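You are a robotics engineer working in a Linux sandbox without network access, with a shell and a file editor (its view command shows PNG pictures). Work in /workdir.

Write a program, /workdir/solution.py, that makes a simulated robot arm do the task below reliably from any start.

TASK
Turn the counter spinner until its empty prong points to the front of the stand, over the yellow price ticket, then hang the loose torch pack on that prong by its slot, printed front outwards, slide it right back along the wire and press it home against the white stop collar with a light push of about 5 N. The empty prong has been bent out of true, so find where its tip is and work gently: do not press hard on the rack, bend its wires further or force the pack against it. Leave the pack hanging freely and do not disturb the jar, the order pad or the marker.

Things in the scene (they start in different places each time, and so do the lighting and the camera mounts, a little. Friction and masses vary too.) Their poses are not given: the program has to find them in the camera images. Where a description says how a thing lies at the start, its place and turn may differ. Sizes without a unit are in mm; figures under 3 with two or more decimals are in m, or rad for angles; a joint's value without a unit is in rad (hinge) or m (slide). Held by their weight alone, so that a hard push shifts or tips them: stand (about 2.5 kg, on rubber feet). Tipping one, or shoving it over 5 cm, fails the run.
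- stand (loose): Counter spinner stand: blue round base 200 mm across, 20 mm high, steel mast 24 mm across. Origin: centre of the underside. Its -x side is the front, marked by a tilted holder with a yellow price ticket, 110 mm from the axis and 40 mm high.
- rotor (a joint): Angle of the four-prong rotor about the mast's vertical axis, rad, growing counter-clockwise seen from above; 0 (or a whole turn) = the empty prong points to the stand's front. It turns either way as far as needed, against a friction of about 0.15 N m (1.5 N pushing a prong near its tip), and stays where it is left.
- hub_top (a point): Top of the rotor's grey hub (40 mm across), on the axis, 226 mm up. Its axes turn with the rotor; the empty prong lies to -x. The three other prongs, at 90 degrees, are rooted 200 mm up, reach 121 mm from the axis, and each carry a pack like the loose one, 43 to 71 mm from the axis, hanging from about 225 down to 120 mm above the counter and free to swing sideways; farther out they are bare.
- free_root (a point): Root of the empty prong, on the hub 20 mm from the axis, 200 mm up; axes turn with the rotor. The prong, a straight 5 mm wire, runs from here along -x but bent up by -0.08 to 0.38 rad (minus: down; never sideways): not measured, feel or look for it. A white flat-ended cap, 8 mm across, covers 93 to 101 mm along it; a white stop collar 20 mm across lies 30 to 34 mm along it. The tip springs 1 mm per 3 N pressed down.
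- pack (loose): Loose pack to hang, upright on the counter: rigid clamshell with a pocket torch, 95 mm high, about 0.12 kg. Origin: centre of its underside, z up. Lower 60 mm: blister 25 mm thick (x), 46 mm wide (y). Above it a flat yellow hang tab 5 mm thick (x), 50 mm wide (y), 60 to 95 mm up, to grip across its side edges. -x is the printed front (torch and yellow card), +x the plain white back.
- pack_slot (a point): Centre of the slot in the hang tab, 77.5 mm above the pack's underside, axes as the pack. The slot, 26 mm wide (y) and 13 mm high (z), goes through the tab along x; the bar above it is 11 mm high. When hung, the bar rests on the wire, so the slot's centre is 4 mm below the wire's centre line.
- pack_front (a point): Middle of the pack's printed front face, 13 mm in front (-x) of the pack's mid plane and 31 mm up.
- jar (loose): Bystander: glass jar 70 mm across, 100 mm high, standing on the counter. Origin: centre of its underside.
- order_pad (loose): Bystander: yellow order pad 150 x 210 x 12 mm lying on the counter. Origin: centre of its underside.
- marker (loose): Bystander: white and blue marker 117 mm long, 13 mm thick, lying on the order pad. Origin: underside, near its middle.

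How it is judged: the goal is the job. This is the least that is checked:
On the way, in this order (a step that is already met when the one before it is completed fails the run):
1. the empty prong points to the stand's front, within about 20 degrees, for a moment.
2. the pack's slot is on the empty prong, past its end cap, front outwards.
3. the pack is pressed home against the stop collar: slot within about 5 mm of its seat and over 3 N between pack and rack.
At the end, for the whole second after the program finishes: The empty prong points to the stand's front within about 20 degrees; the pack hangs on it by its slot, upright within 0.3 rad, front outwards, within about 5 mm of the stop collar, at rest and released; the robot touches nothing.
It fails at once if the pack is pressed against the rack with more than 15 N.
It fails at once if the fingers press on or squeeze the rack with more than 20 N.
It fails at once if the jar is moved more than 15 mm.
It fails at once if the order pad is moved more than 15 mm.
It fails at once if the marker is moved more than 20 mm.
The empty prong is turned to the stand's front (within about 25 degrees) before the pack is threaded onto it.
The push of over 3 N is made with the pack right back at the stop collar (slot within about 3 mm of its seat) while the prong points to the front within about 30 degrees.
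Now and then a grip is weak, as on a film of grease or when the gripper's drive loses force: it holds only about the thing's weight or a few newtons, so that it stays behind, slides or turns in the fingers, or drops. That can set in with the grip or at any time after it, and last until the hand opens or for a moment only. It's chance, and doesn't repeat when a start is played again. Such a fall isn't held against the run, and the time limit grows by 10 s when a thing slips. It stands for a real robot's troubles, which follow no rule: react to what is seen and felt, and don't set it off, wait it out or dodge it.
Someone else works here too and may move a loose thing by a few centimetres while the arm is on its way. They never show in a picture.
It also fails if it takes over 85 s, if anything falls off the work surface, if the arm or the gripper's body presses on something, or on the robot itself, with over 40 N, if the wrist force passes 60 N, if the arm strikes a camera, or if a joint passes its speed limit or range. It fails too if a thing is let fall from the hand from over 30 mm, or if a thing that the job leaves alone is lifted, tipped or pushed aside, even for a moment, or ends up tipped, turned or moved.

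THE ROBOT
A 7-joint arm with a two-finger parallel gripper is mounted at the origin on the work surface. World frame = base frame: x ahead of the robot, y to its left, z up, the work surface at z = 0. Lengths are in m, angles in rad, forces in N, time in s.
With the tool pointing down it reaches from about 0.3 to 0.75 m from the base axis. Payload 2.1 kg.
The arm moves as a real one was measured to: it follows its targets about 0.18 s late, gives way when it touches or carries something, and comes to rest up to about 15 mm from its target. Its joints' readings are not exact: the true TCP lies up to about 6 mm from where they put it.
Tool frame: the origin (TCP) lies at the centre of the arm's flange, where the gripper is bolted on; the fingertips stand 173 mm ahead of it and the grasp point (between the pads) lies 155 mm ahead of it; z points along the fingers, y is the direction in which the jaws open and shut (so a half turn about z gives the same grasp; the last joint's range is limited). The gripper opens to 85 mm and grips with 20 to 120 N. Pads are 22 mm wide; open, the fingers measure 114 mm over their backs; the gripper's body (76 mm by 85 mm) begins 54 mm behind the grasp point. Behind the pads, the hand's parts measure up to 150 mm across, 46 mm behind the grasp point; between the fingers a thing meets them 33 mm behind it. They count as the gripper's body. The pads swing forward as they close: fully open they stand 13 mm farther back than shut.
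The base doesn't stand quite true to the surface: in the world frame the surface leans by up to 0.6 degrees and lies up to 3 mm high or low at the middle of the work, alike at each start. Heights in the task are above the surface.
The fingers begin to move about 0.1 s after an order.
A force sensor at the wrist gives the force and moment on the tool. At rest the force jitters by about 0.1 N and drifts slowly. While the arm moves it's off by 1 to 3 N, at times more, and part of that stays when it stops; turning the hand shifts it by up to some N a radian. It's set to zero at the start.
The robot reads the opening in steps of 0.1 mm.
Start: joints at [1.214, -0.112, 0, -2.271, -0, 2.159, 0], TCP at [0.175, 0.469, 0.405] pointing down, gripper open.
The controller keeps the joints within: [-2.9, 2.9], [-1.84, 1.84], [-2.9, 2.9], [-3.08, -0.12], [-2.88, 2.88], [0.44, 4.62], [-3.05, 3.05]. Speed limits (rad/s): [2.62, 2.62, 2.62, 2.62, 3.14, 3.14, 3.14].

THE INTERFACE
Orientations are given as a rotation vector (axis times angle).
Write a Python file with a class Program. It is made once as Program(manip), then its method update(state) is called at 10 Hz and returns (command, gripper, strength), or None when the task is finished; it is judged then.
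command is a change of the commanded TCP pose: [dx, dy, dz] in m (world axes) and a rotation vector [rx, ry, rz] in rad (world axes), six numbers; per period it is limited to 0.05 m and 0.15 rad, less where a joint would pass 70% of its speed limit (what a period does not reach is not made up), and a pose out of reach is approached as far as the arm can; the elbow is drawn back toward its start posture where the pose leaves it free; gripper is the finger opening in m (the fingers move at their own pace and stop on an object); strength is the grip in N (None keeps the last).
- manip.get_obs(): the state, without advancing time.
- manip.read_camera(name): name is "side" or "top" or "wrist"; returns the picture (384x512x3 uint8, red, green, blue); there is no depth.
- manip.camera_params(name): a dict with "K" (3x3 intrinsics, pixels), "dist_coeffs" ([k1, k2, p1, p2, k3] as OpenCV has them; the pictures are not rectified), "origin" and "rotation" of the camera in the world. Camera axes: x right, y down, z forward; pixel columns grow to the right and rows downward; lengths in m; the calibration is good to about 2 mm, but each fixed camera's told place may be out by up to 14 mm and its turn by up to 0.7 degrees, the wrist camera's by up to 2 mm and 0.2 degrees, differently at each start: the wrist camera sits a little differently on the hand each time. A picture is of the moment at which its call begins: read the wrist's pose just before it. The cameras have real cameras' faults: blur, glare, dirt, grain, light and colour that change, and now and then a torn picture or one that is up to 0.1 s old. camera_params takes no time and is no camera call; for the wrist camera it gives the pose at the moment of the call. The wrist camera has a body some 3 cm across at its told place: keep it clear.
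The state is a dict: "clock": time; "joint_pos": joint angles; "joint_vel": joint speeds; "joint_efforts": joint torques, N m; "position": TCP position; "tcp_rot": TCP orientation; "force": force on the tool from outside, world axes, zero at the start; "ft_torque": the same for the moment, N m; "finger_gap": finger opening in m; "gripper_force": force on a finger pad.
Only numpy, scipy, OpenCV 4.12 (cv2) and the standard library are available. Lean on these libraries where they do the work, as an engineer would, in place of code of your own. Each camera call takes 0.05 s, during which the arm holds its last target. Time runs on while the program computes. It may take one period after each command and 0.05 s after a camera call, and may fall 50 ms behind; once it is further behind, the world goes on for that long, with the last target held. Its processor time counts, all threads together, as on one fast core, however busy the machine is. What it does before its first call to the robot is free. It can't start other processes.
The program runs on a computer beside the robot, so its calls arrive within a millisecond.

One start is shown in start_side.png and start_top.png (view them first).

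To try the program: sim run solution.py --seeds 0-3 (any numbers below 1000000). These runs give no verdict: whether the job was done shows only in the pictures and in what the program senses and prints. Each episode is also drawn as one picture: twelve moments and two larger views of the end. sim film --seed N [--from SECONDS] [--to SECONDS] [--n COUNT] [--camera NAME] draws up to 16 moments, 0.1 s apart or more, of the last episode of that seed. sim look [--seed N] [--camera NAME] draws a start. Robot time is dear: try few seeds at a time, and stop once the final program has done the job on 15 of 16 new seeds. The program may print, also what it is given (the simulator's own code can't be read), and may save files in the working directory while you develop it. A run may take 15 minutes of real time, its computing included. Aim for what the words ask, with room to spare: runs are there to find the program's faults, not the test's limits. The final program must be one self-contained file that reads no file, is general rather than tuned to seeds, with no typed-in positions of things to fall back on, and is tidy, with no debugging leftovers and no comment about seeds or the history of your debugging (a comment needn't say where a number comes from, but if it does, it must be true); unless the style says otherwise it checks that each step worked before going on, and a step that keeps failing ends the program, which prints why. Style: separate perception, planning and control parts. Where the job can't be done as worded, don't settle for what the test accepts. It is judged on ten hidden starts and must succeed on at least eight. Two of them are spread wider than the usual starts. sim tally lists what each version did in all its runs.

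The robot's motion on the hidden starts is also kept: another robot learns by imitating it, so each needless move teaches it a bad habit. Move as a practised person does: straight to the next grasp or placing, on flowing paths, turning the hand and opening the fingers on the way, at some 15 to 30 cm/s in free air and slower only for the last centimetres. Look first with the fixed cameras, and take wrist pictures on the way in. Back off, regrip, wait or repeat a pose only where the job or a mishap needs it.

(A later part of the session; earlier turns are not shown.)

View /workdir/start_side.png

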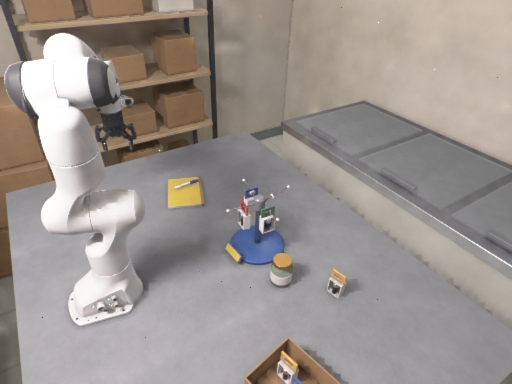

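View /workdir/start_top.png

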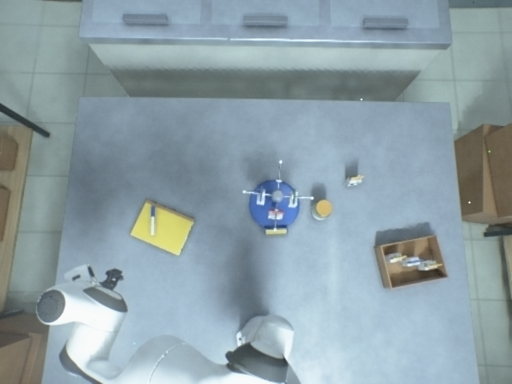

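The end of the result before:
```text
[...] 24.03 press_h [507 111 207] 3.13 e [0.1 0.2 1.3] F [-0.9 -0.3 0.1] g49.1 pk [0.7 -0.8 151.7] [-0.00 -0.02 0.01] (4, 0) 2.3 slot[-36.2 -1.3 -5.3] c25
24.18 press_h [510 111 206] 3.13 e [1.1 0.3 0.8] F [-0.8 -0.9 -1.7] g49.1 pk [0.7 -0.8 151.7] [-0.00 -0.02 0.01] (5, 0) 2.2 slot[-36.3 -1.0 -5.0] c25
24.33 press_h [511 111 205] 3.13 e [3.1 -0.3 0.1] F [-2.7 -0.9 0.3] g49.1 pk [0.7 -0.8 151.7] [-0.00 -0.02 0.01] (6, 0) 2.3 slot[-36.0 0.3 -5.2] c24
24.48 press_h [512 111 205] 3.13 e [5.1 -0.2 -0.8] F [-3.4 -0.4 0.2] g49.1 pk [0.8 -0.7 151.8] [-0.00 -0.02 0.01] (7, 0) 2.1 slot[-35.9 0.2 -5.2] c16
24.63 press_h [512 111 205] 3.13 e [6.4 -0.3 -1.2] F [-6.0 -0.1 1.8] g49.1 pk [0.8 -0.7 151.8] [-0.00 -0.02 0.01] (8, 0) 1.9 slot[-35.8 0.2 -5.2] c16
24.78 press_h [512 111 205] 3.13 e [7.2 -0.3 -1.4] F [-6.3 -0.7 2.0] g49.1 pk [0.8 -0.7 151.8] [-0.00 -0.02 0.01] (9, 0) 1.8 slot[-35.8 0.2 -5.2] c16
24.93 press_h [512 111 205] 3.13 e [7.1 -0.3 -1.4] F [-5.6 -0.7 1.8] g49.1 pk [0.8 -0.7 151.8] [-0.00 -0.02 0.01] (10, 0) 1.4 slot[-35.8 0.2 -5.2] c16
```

```bash
cd /workdir && export OMP_NUM_THREADS=1 OPENBLAS_NUM_THREADS=1; python3 - <<'E'
import pickle
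for s in (6,0,1,2,3,4,5,7,8,9,10,11,12,13,14):
    log,_=pickle.load(open(f'data/run{s}.pkl','rb'))
    L=[l for l in log if l['in_hand']]
    if s==6: print([(round(l['st']['clock'],1),round(l['st']['gripper_force'],1)) for l in L if 18<l['st']['clock']<21])
    print(s,[(round(l['st']['clock'],1),round(l['st']['gripper_force'])) for l in L if l['st']['gripper_force']<40 and l['st']['finger_gap']<.0503 and l['st']['finger_gap']>.045])
E
python3 pic.py 8 1 12.0 13.5 15.1 16.3 17.2 18.2 24.9 26.4 28.3 32.1 33.8 34.3
```

View /workdir/pics/a.png

View /workdir/pics/film_38_8.png

```text
[(18.5, 51.6), (18.6, 51.6), (18.8, 51.6), (18.9, 51.6), (19.1, 27.1), (19.2, 24.4), (19.4, 24.4), (19.5, 24.5), (19.7, 24.5), (19.8, 24.5), (20.0, 24.4), (20.1, 53.3), (20.2, 53.4), (20.3, 53.3), (20.4, 0.1), (20.5, 0.0), (20.6, 0.0), (20.7, 0.0), (20.8, 0.0), (20.9, 0.0)]
6 [(8.4, 37), (8.5, 37), (8.6, 37), (8.8, 37), (8.9, 37), (9.0, 37), (9.1, 37), (9.2, 37), (9.3, 37), (9.5, 37), (9.6, 37), (9.7, 37), (9.8, 37), (9.9, 37), (10.1, 37), (10.2, 37), (10.4, 37), (10.5, 37), (10.7, 37), (10.8, 37), (11.0, 37), (11.1, 37), (11.3, 37), (11.4, 37), (11.6, 37), (11.7, 37), (11.9, 37), (12.0, 37), (12.2, 37), (12.3, 37), (12.5, 37), (12.6, 37), (12.8, 37), (12.9, 37), (13.1, 37), (13.2, 37), (13.4, 37), (13.5, 37), (13.7, 37), (13.8, 37), (14.0, 37), (14.1, 37), (19.1, 27), (19.2, 24), (19.4, 24), (19.5, 24), (19.7, 24), (19.8, 24), (20.0, 24)]
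0 []
1 []
2 []
3 []
4 []
5 []
7 []
8 []
9 [(11.2, 24)]
10 []
11 []
12 []
13 []
14 []
```

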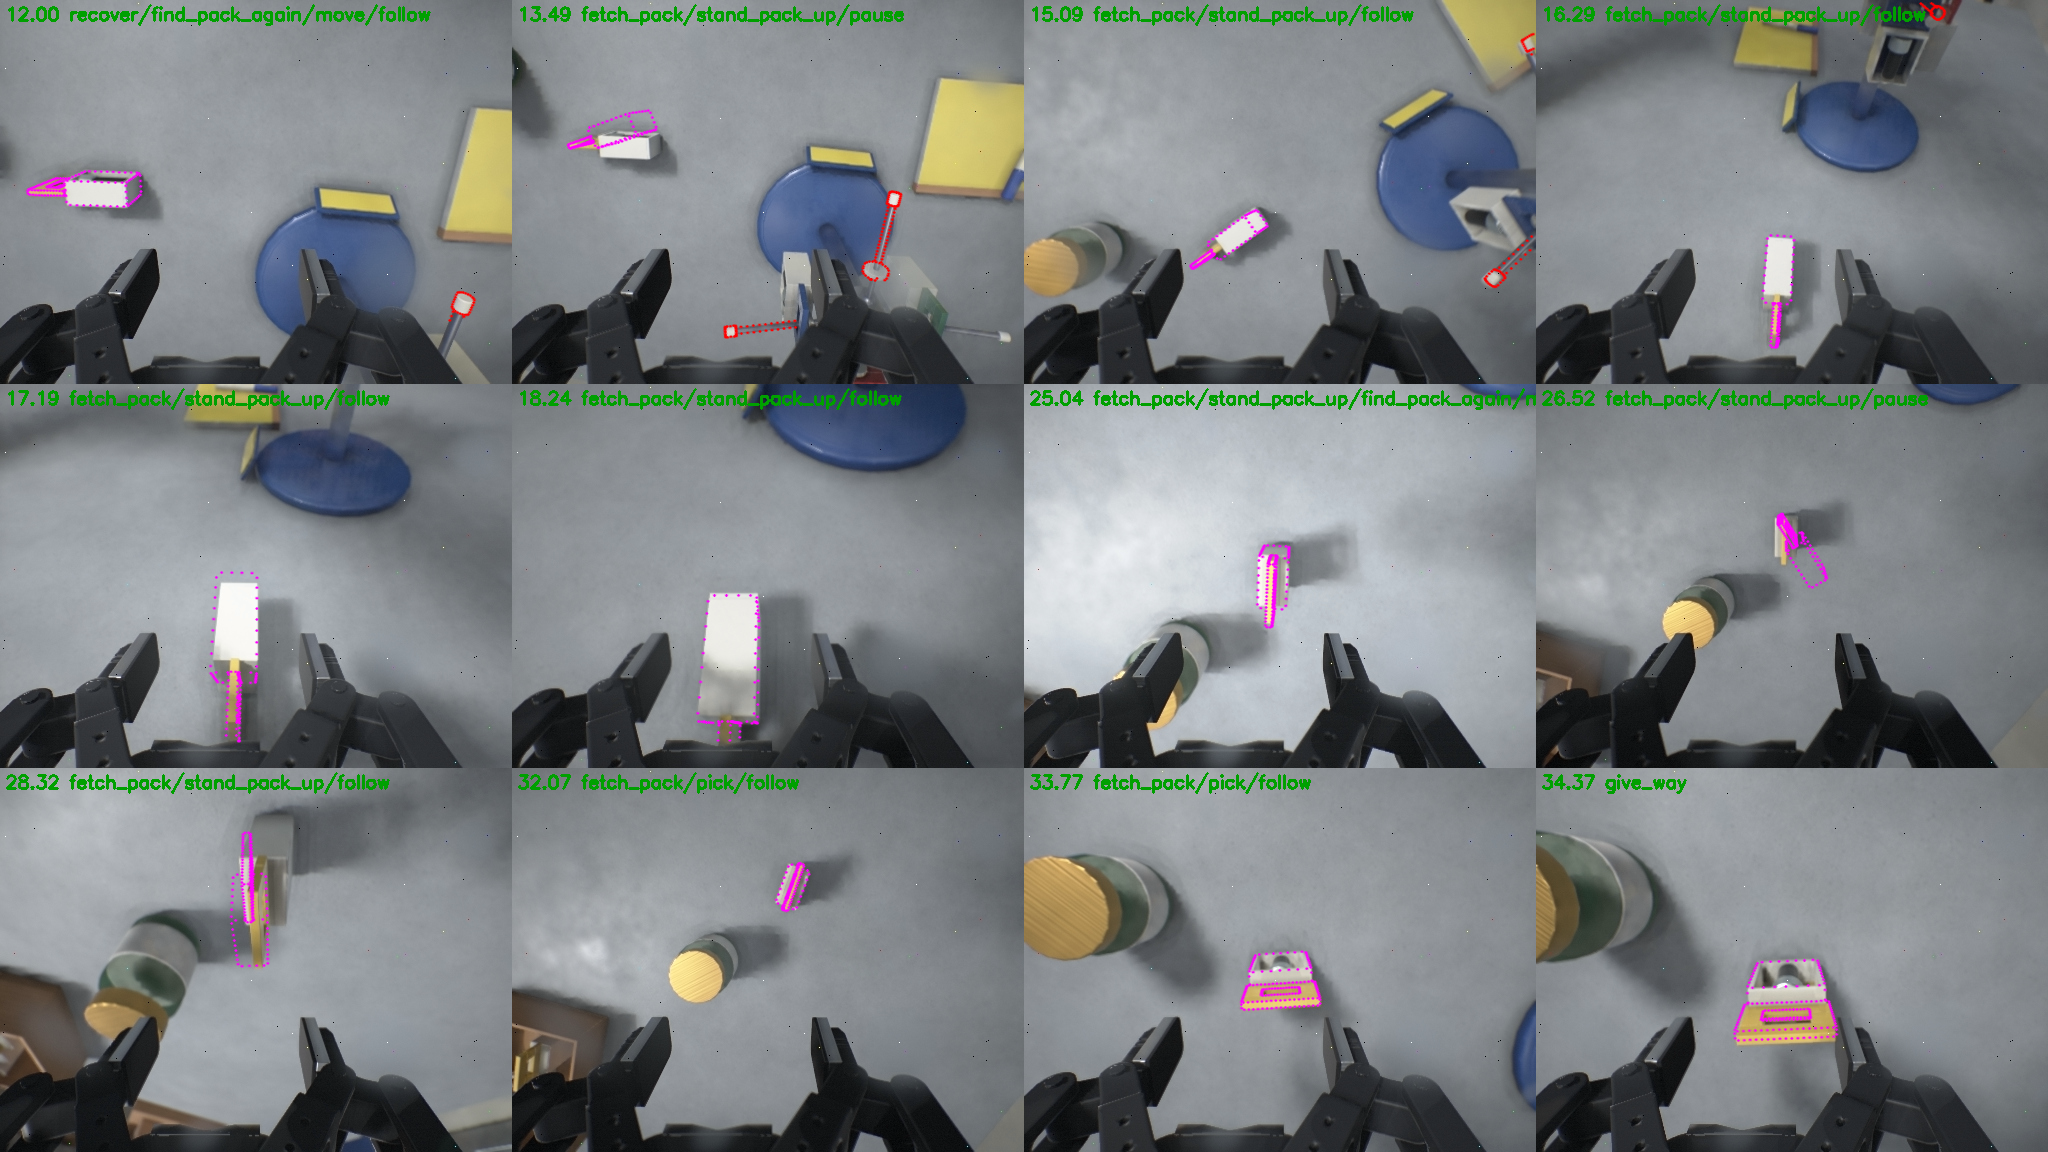

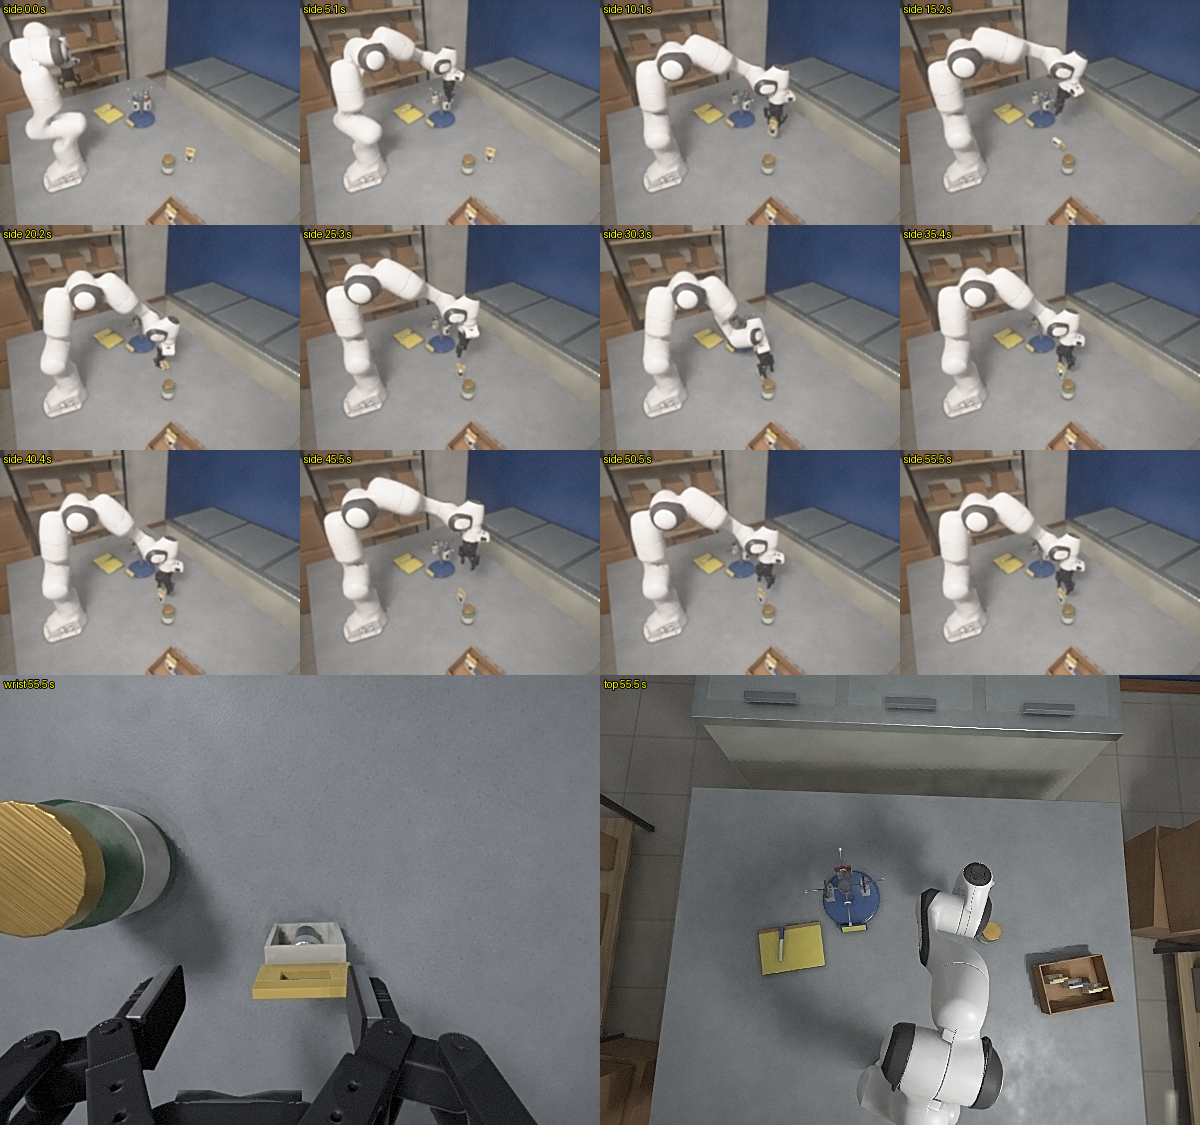

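```bash
cd /workdir && export OMP_NUM_THREADS=1 OPENBLAS_NUM_THREADS=1; python3 - <<'E'
exec(open('dbg.py').read())
log,_=load(8)
for l in [l for l in log if 13.5<l['st']['clock']<37][::3]:
    st=l['st'];print('%.1f'%st['clock'],fmt(st['joint_pos'],1,2),'v%.1f(%d)'%(np.abs(st['joint_vel']).max(),np.abs(st['joint_vel']).argmax()),fmt(l['pose'][3:],1,2),'e',fmt(l['err'][:3],n=0),fmt(l['err'][3:],n=0),'trim',fmt(l['trim'],n=0))
E
sed -n '/def search_counter/,/return best is not None/p' p3_scene.py
```

```text
13.6 [0.07 -0.22 0.08 -2.25 0.02 2.03 -0.10] v0.0(1) [0.24 0.00 0.00] e [-2 -0 1] [-1 -1 1] trim [0 0 2]
14.1 [0.07 -0.22 0.07 -2.25 0.02 2.03 -0.10] v0.1(6) [0.12 0.05 0.00] e [-2 -2 1] [-2 2 -7] trim [-1 0 2]
14.5 [0.04 -0.17 0.02 -2.19 0.02 1.94 0.03] v0.5(6) [-0.23 0.18 0.02] e [5 -8 -2] [3 19 -38] trim [-0 0 1]
14.9 [-0.06 -0.02 -0.07 -2.03 0.08 1.80 0.20] v0.4(6) [-0.66 0.34 0.06] e [4 -8 0] [10 23 -54] trim [-0 0 0]
15.4 [-0.16 0.10 -0.15 -1.92 0.23 1.72 0.38] v0.5(6) [-1.15 0.54 0.12] e [4 -22 0] [57 27 -187] trim [-0 0 0]
15.8 [-0.31 0.22 -0.20 -1.86 0.46 1.63 0.48] v0.7(4) [-1.27 0.96 0.13] e [8 -15 -19] [137 51 -127] trim [-0 0 0]
16.3 [-0.47 0.53 -0.17 -1.69 0.69 1.43 0.48] v0.8(1) [-1.32 1.05 0.10] e [6 0 -18] [80 30 -19] trim [-0 0 0]
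16.7 [-0.54 0.73 -0.09 -1.64 0.72 1.48 0.46] v0.2(5) [-1.33 1.06 0.08] e [1 -1 4] [7 -10 -0] trim [-0 0 0]
17.2 [-0.55 0.75 -0.04 -1.66 0.68 1.54 0.49] v0.2(6) [-1.41 1.04 -0.04] e [-0 4 -1] [8 6 -2] trim [-0 0 0]
17.6 [-0.53 0.71 0.01 -1.74 0.65 1.68 0.51] v0.4(5) [-1.40 0.83 -0.02] e [-3 3 7] [-20 3 -12] trim [-1 1 0]
18.1 [-0.50 0.60 0.04 -1.89 0.62 1.87 0.55] v0.3(5) [-1.40 0.79 -0.02] e [-6 2 -3] [-8 3 -0] trim [-1 1 0]
18.4 [-0.50 0.59 0.06 -1.95 0.62 1.94 0.55] v0.1(3) [-1.40 0.78 -0.02] e [-1 -2 2] [2 1 1] trim [-2 0 0]
18.7 [-0.51 0.59 0.07 -1.95 0.61 1.94 0.55] v0.1(0) [-1.40 0.78 -0.02] e [2 0 2] [2 -2 -1] trim [-2 0 0]
19.0 [-0.53 0.59 0.09 -1.95 0.60 1.94 0.55] v0.1(4) [-1.40 0.78 -0.02] e [1 -2 0] [-4 -1 -1] trim [-2 0 0]
19.3 [-0.54 0.59 0.11 -1.95 0.59 1.94 0.56] v0.1(6) [-1.40 0.78 -0.02] e [2 -1 2] [-1 -6 -5] trim [-1 -0 0]
19.6 [-0.55 0.54 0.12 -1.96 0.56 1.93 0.60] v0.3(1) [-1.35 0.59 -0.01] e [-0 3 14] [7 -7 -3] trim [-1 0 1]
19.9 [-0.50 0.41 0.13 -2.05 0.42 2.07 0.68] v0.9(5) [-1.25 0.20 -0.01] e [-4 9 5] [-25 -20 5] trim [-1 1 1]
20.2 [-0.36 0.27 0.11 -2.25 0.11 2.40 0.90] v1.4(4) [-1.16 -0.20 -0.01] e [-8 2 4] [-25 -39 3] trim [-2 1 2]
20.5 [-0.21 0.18 0.01 -2.44 -0.46 2.66 1.35] v2.2(4) [-1.06 -0.58 -0.00] e [-3 3 3] [-35 -63 13] trim [-3 2 2]
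20.8 [-0.10 0.16 -0.10 -2.50 -1.11 2.72 1.90] v2.1(4) [-1.02 -0.78 -0.00] e [3 1 3] [-124 -112 42] trim [-3 2 3]
21.1 [-0.03 0.20 -0.12 -2.51 -1.57 2.66 2.35] v0.9(6) [-1.01 -0.79 0.00] e [8 0 4] [-102 -87 35] trim [-3 2 3]
21.4 [-0.02 0.27 -0.12 -2.49 -1.67 2.64 2.48] v0.2(6) [-1.01 -0.79 0.00] e [7 -0 6] [-91 -70 38] trim [-2 2 3]
21.7 [-0.02 0.30 -0.12 -2.47 -1.70 2.64 2.52] v0.0(6) [-1.01 -0.79 0.00] e [5 1 6] [-91 -65 40] trim [-1 2 4]
22.0 [-0.02 0.30 -0.12 -2.47 -1.70 2.64 2.52] v0.0(2) [-1.01 -0.79 0.00] e [5 0 6] [-91 -64 40] trim [-1 2 4]
22.3 [-0.02 0.30 -0.12 -2.47 -1.71 2.64 2.53] v0.1(6) [-1.01 -0.79 0.00] e [5 -1 3] [-88 -61 38] trim [-1 2 4]
22.6 [-0.02 0.31 -0.11 -2.46 -1.72 2.63 2.55] v0.0(6) [-1.04 -0.69 -0.01] e [-1 0 0] [2 3 -0] trim [-1 2 4]
22.9 [-0.05 0.31 -0.11 -2.46 -1.59 2.68 2.44] v0.4(4) [-1.04 -0.69 -0.01] e [5 -1 4] [-59 -42 44] trim [-1 2 4]
23.2 [-0.06 0.30 -0.11 -2.46 -1.58 2.69 2.43] v0.0(2) [-1.04 -0.69 -0.01] e [2 2 1] [-69 -37 50] trim [-1 2 4]
23.5 [-0.06 0.28 -0.09 -2.47 -1.52 2.69 2.38] v0.7(4) [-1.04 -0.66 -0.01] e [-4 2 10] [-83 -44 48] trim [-0 1 2]
23.8 [-0.06 0.14 -0.06 -2.54 -1.25 2.68 2.13] v1.5(4) [-1.04 -0.44 -0.00] e [-7 -0 14] [-82 -56 57] trim [-0 1 1]
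24.1 [-0.10 0.01 -0.06 -2.56 -0.67 2.67 1.62] v1.9(4) [-1.04 -0.15 -0.00] e [4 -9 16] [-28 -4 141] trim [-0 0 1]
24.4 [-0.13 -0.02 -0.09 -2.45 -0.22 2.48 1.09] v1.5(6) [-1.04 -0.03 -0.00] e [13 -7 19] [42 -12 94] trim [0 0 1]
24.7 [-0.17 0.01 -0.12 -2.25 0.01 2.21 0.80] v0.4(3) [-1.04 0.00 0.00] e [7 3 -8] [-41 -58 53] trim [1 0 1]
25.3 [-0.18 0.04 -0.11 -2.21 0.04 2.17 0.76] v0.4(5) [-1.04 0.00 0.00] e [2 -0 10] [-46 -68 25] trim [1 0 1]
25.8 [-0.18 -0.03 -0.11 -2.08 0.04 1.97 0.76] v0.3(5) [-1.04 0.00 0.00] e [-0 -4 3] [-58 -70 25] trim [0 0 0]
26.2 [-0.22 -0.02 -0.11 -2.00 0.04 1.92 0.73] v0.1(1) [-1.04 0.00 0.00] e [3 -0 -3] [-54 -50 31] trim [1 -0 -1]
26.8 [-0.22 -0.01 -0.11 -2.00 0.04 1.92 0.73] v0.0(0) [-1.04 0.00 0.00] e [3 -3 0] [-54 -54 28] trim [2 -1 -1]
27.3 [-0.23 -0.01 -0.10 -2.00 0.03 1.92 0.73] v0.2(4) [-1.06 -0.16 -0.02] e [3 -1 -2] [-65 -62 26] trim [3 -2 -0]
27.7 [-0.23 -0.05 -0.02 -2.19 -0.26 2.19 1.01] v1.3(4) [-1.06 -0.50 -0.07] e [-10 9 -11] [-100 -98 42] trim [1 -1 -0]
28.2 [-0.24 0.03 0.03 -2.42 -0.77 2.50 1.52] v1.0(4) [-1.03 -0.59 -0.15] e [1 1 -5] [-75 -64 41] trim [1 -0 -0]
28.6 [-0.24 0.19 0.02 -2.40 -1.02 2.56 1.78] v0.3(1) [-1.02 -0.59 -0.16] e [6 -3 2] [-76 -55 48] trim [1 -0 -0]
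29.1 [-0.23 0.28 -0.01 -2.36 -1.09 2.60 1.84] v0.2(1) [-1.02 -0.59 -0.16] e [2 -1 3] [-76 -49 52] trim [1 -0 -0]
29.5 [-0.22 0.34 -0.06 -2.32 -1.14 2.64 1.87] v0.1(4) [-1.11 -0.62 -0.13] e [-4 -1 -7] [-70 -34 48] trim [1 -0 -0]
30.0 [-0.22 0.34 -0.07 -2.31 -1.01 2.63 1.81] v1.0(4) [-1.09 -0.53 -0.14] e [6 0 8] [-49 -21 60] trim [1 -0 0]
30.4 [-0.22 0.30 -0.05 -2.30 -0.92 2.59 1.72] v0.6(4) [-1.09 -0.45 -0.12] e [-2 5 16] [-61 -31 62] trim [0 -0 0]
30.9 [-0.25 0.10 0.01 -2.30 -0.46 2.43 1.28] v1.2(6) [-1.09 -0.11 -0.03] e [1 -1 30] [8 -42 79] trim [0 -0 0]
31.3 [-0.33 0.01 0.00 -2.10 -0.05 2.06 0.85] v1.1(5) [-1.09 0.00 0.00] e [5 -4 21] [8 -62 61] trim [0 -0 0]
31.8 [-0.39 0.03 -0.04 -1.94 0.03 1.90 0.69] v0.1(6) [-1.09 0.00 0.00] e [4 -0 -6] [-51 -57 35] trim [1 -0 -1]
32.4 [-0.39 0.04 -0.04 -1.95 0.03 1.90 0.63] v0.5(6) [-0.81 0.00 0.00] e [4 0 -6] [-54 -68 58] trim [1 -0 -1]
32.7 [-0.38 0.04 -0.01 -2.02 -0.00 1.96 0.38] v1.0(6) [-0.43 0.00 0.00] e [4 5 -11] [-30 -87 80] trim [0 -0 -0]
33.2 [-0.36 0.05 0.02 -2.13 -0.04 2.09 0.02] v0.8(6) [-0.03 0.00 0.00] e [6 12 -11] [11 -95 100] trim [0 -0 -0]
33.6 [-0.34 0.10 0.04 -2.22 -0.06 2.24 -0.27] v0.5(5) [0.11 0.00 0.00] e [2 12 -15] [26 -83 80] trim [0 -0 -0]
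34.1 [-0.34 0.21 0.05 -2.25 -0.06 2.38 -0.32] v0.2(5) [0.12 0.00 0.00] e [2 9 -3] [12 -85 43] trim [0 -0 -0]
34.5 [-0.34 0.21 0.05 -2.26 -0.06 2.41 -0.32] v0.1(5) [0.08 0.07 -0.01] e [-1 -0 -0] [1 3 -1] trim [-0 0 -0]
35.0 [-0.32 0.21 0.02 -2.21 -0.09 2.31 -0.30] v0.2(5) [0.08 0.00 0.00] e [2 12 -2] [22 -96 17] trim [1 1 -1]
35.5 [-0.32 0.19 0.02 -2.23 -0.09 2.35 -0.30] v0.2(5) [0.10 0.00 0.00] e [0 15 7] [35 -86 27] trim [0 1 -0]
36.0 [-0.31 0.09 0.02 -2.23 -0.08 2.27 -0.31] v0.0(1) [0.11 0.00 0.00] e [1 15 -8] [45 -72 33] trim [0 1 -0]
36.4 [-0.31 0.19 0.02 -2.26 -0.08 2.37 -0.31] v0.2(5) [0.11 0.00 0.00] e [3 11 -6] [32 -89 26] trim [0 1 -0]
36.8 [-0.31 0.21 0.02 -2.26 -0.08 2.41 -0.31] v0.1(5) [0.08 0.08 -0.02] e [-1 -0 -0] [1 3 -1] trim [0 1 -0]
    def search_counter(self):
        """Look for the pack anywhere in the wrist picture, standing or lying. True if found."""
        self.watch_jar()
        self.ignore_other_yellow(self.view, 0.005)
        best, best_support = None, 0.42
        for rest in (UPRIGHT, ON_FACE, ON_EDGE):
            score, rough = find_pack([self.view], rest)
            if score < 0.12:
                continue
            lean = 0.01 if rest is UPRIGHT else 0.12
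            for twist in (0.0, np.pi):
                attitude = turn(twist * EZ) @ rough.R
                fix = self.fit_pack(np.r_[rough.p, 0, 0, 0], [0.005] * 3 + [lean, lean, 0.15],
                                    attitude)
                if fix and fix.support > best_support:
                    best, best_support = (Pack(fix.state, attitude).frame, rest), fix.support
        if best:
            self.expect_pack(*best, facing=0.0)
        return best is not None
```

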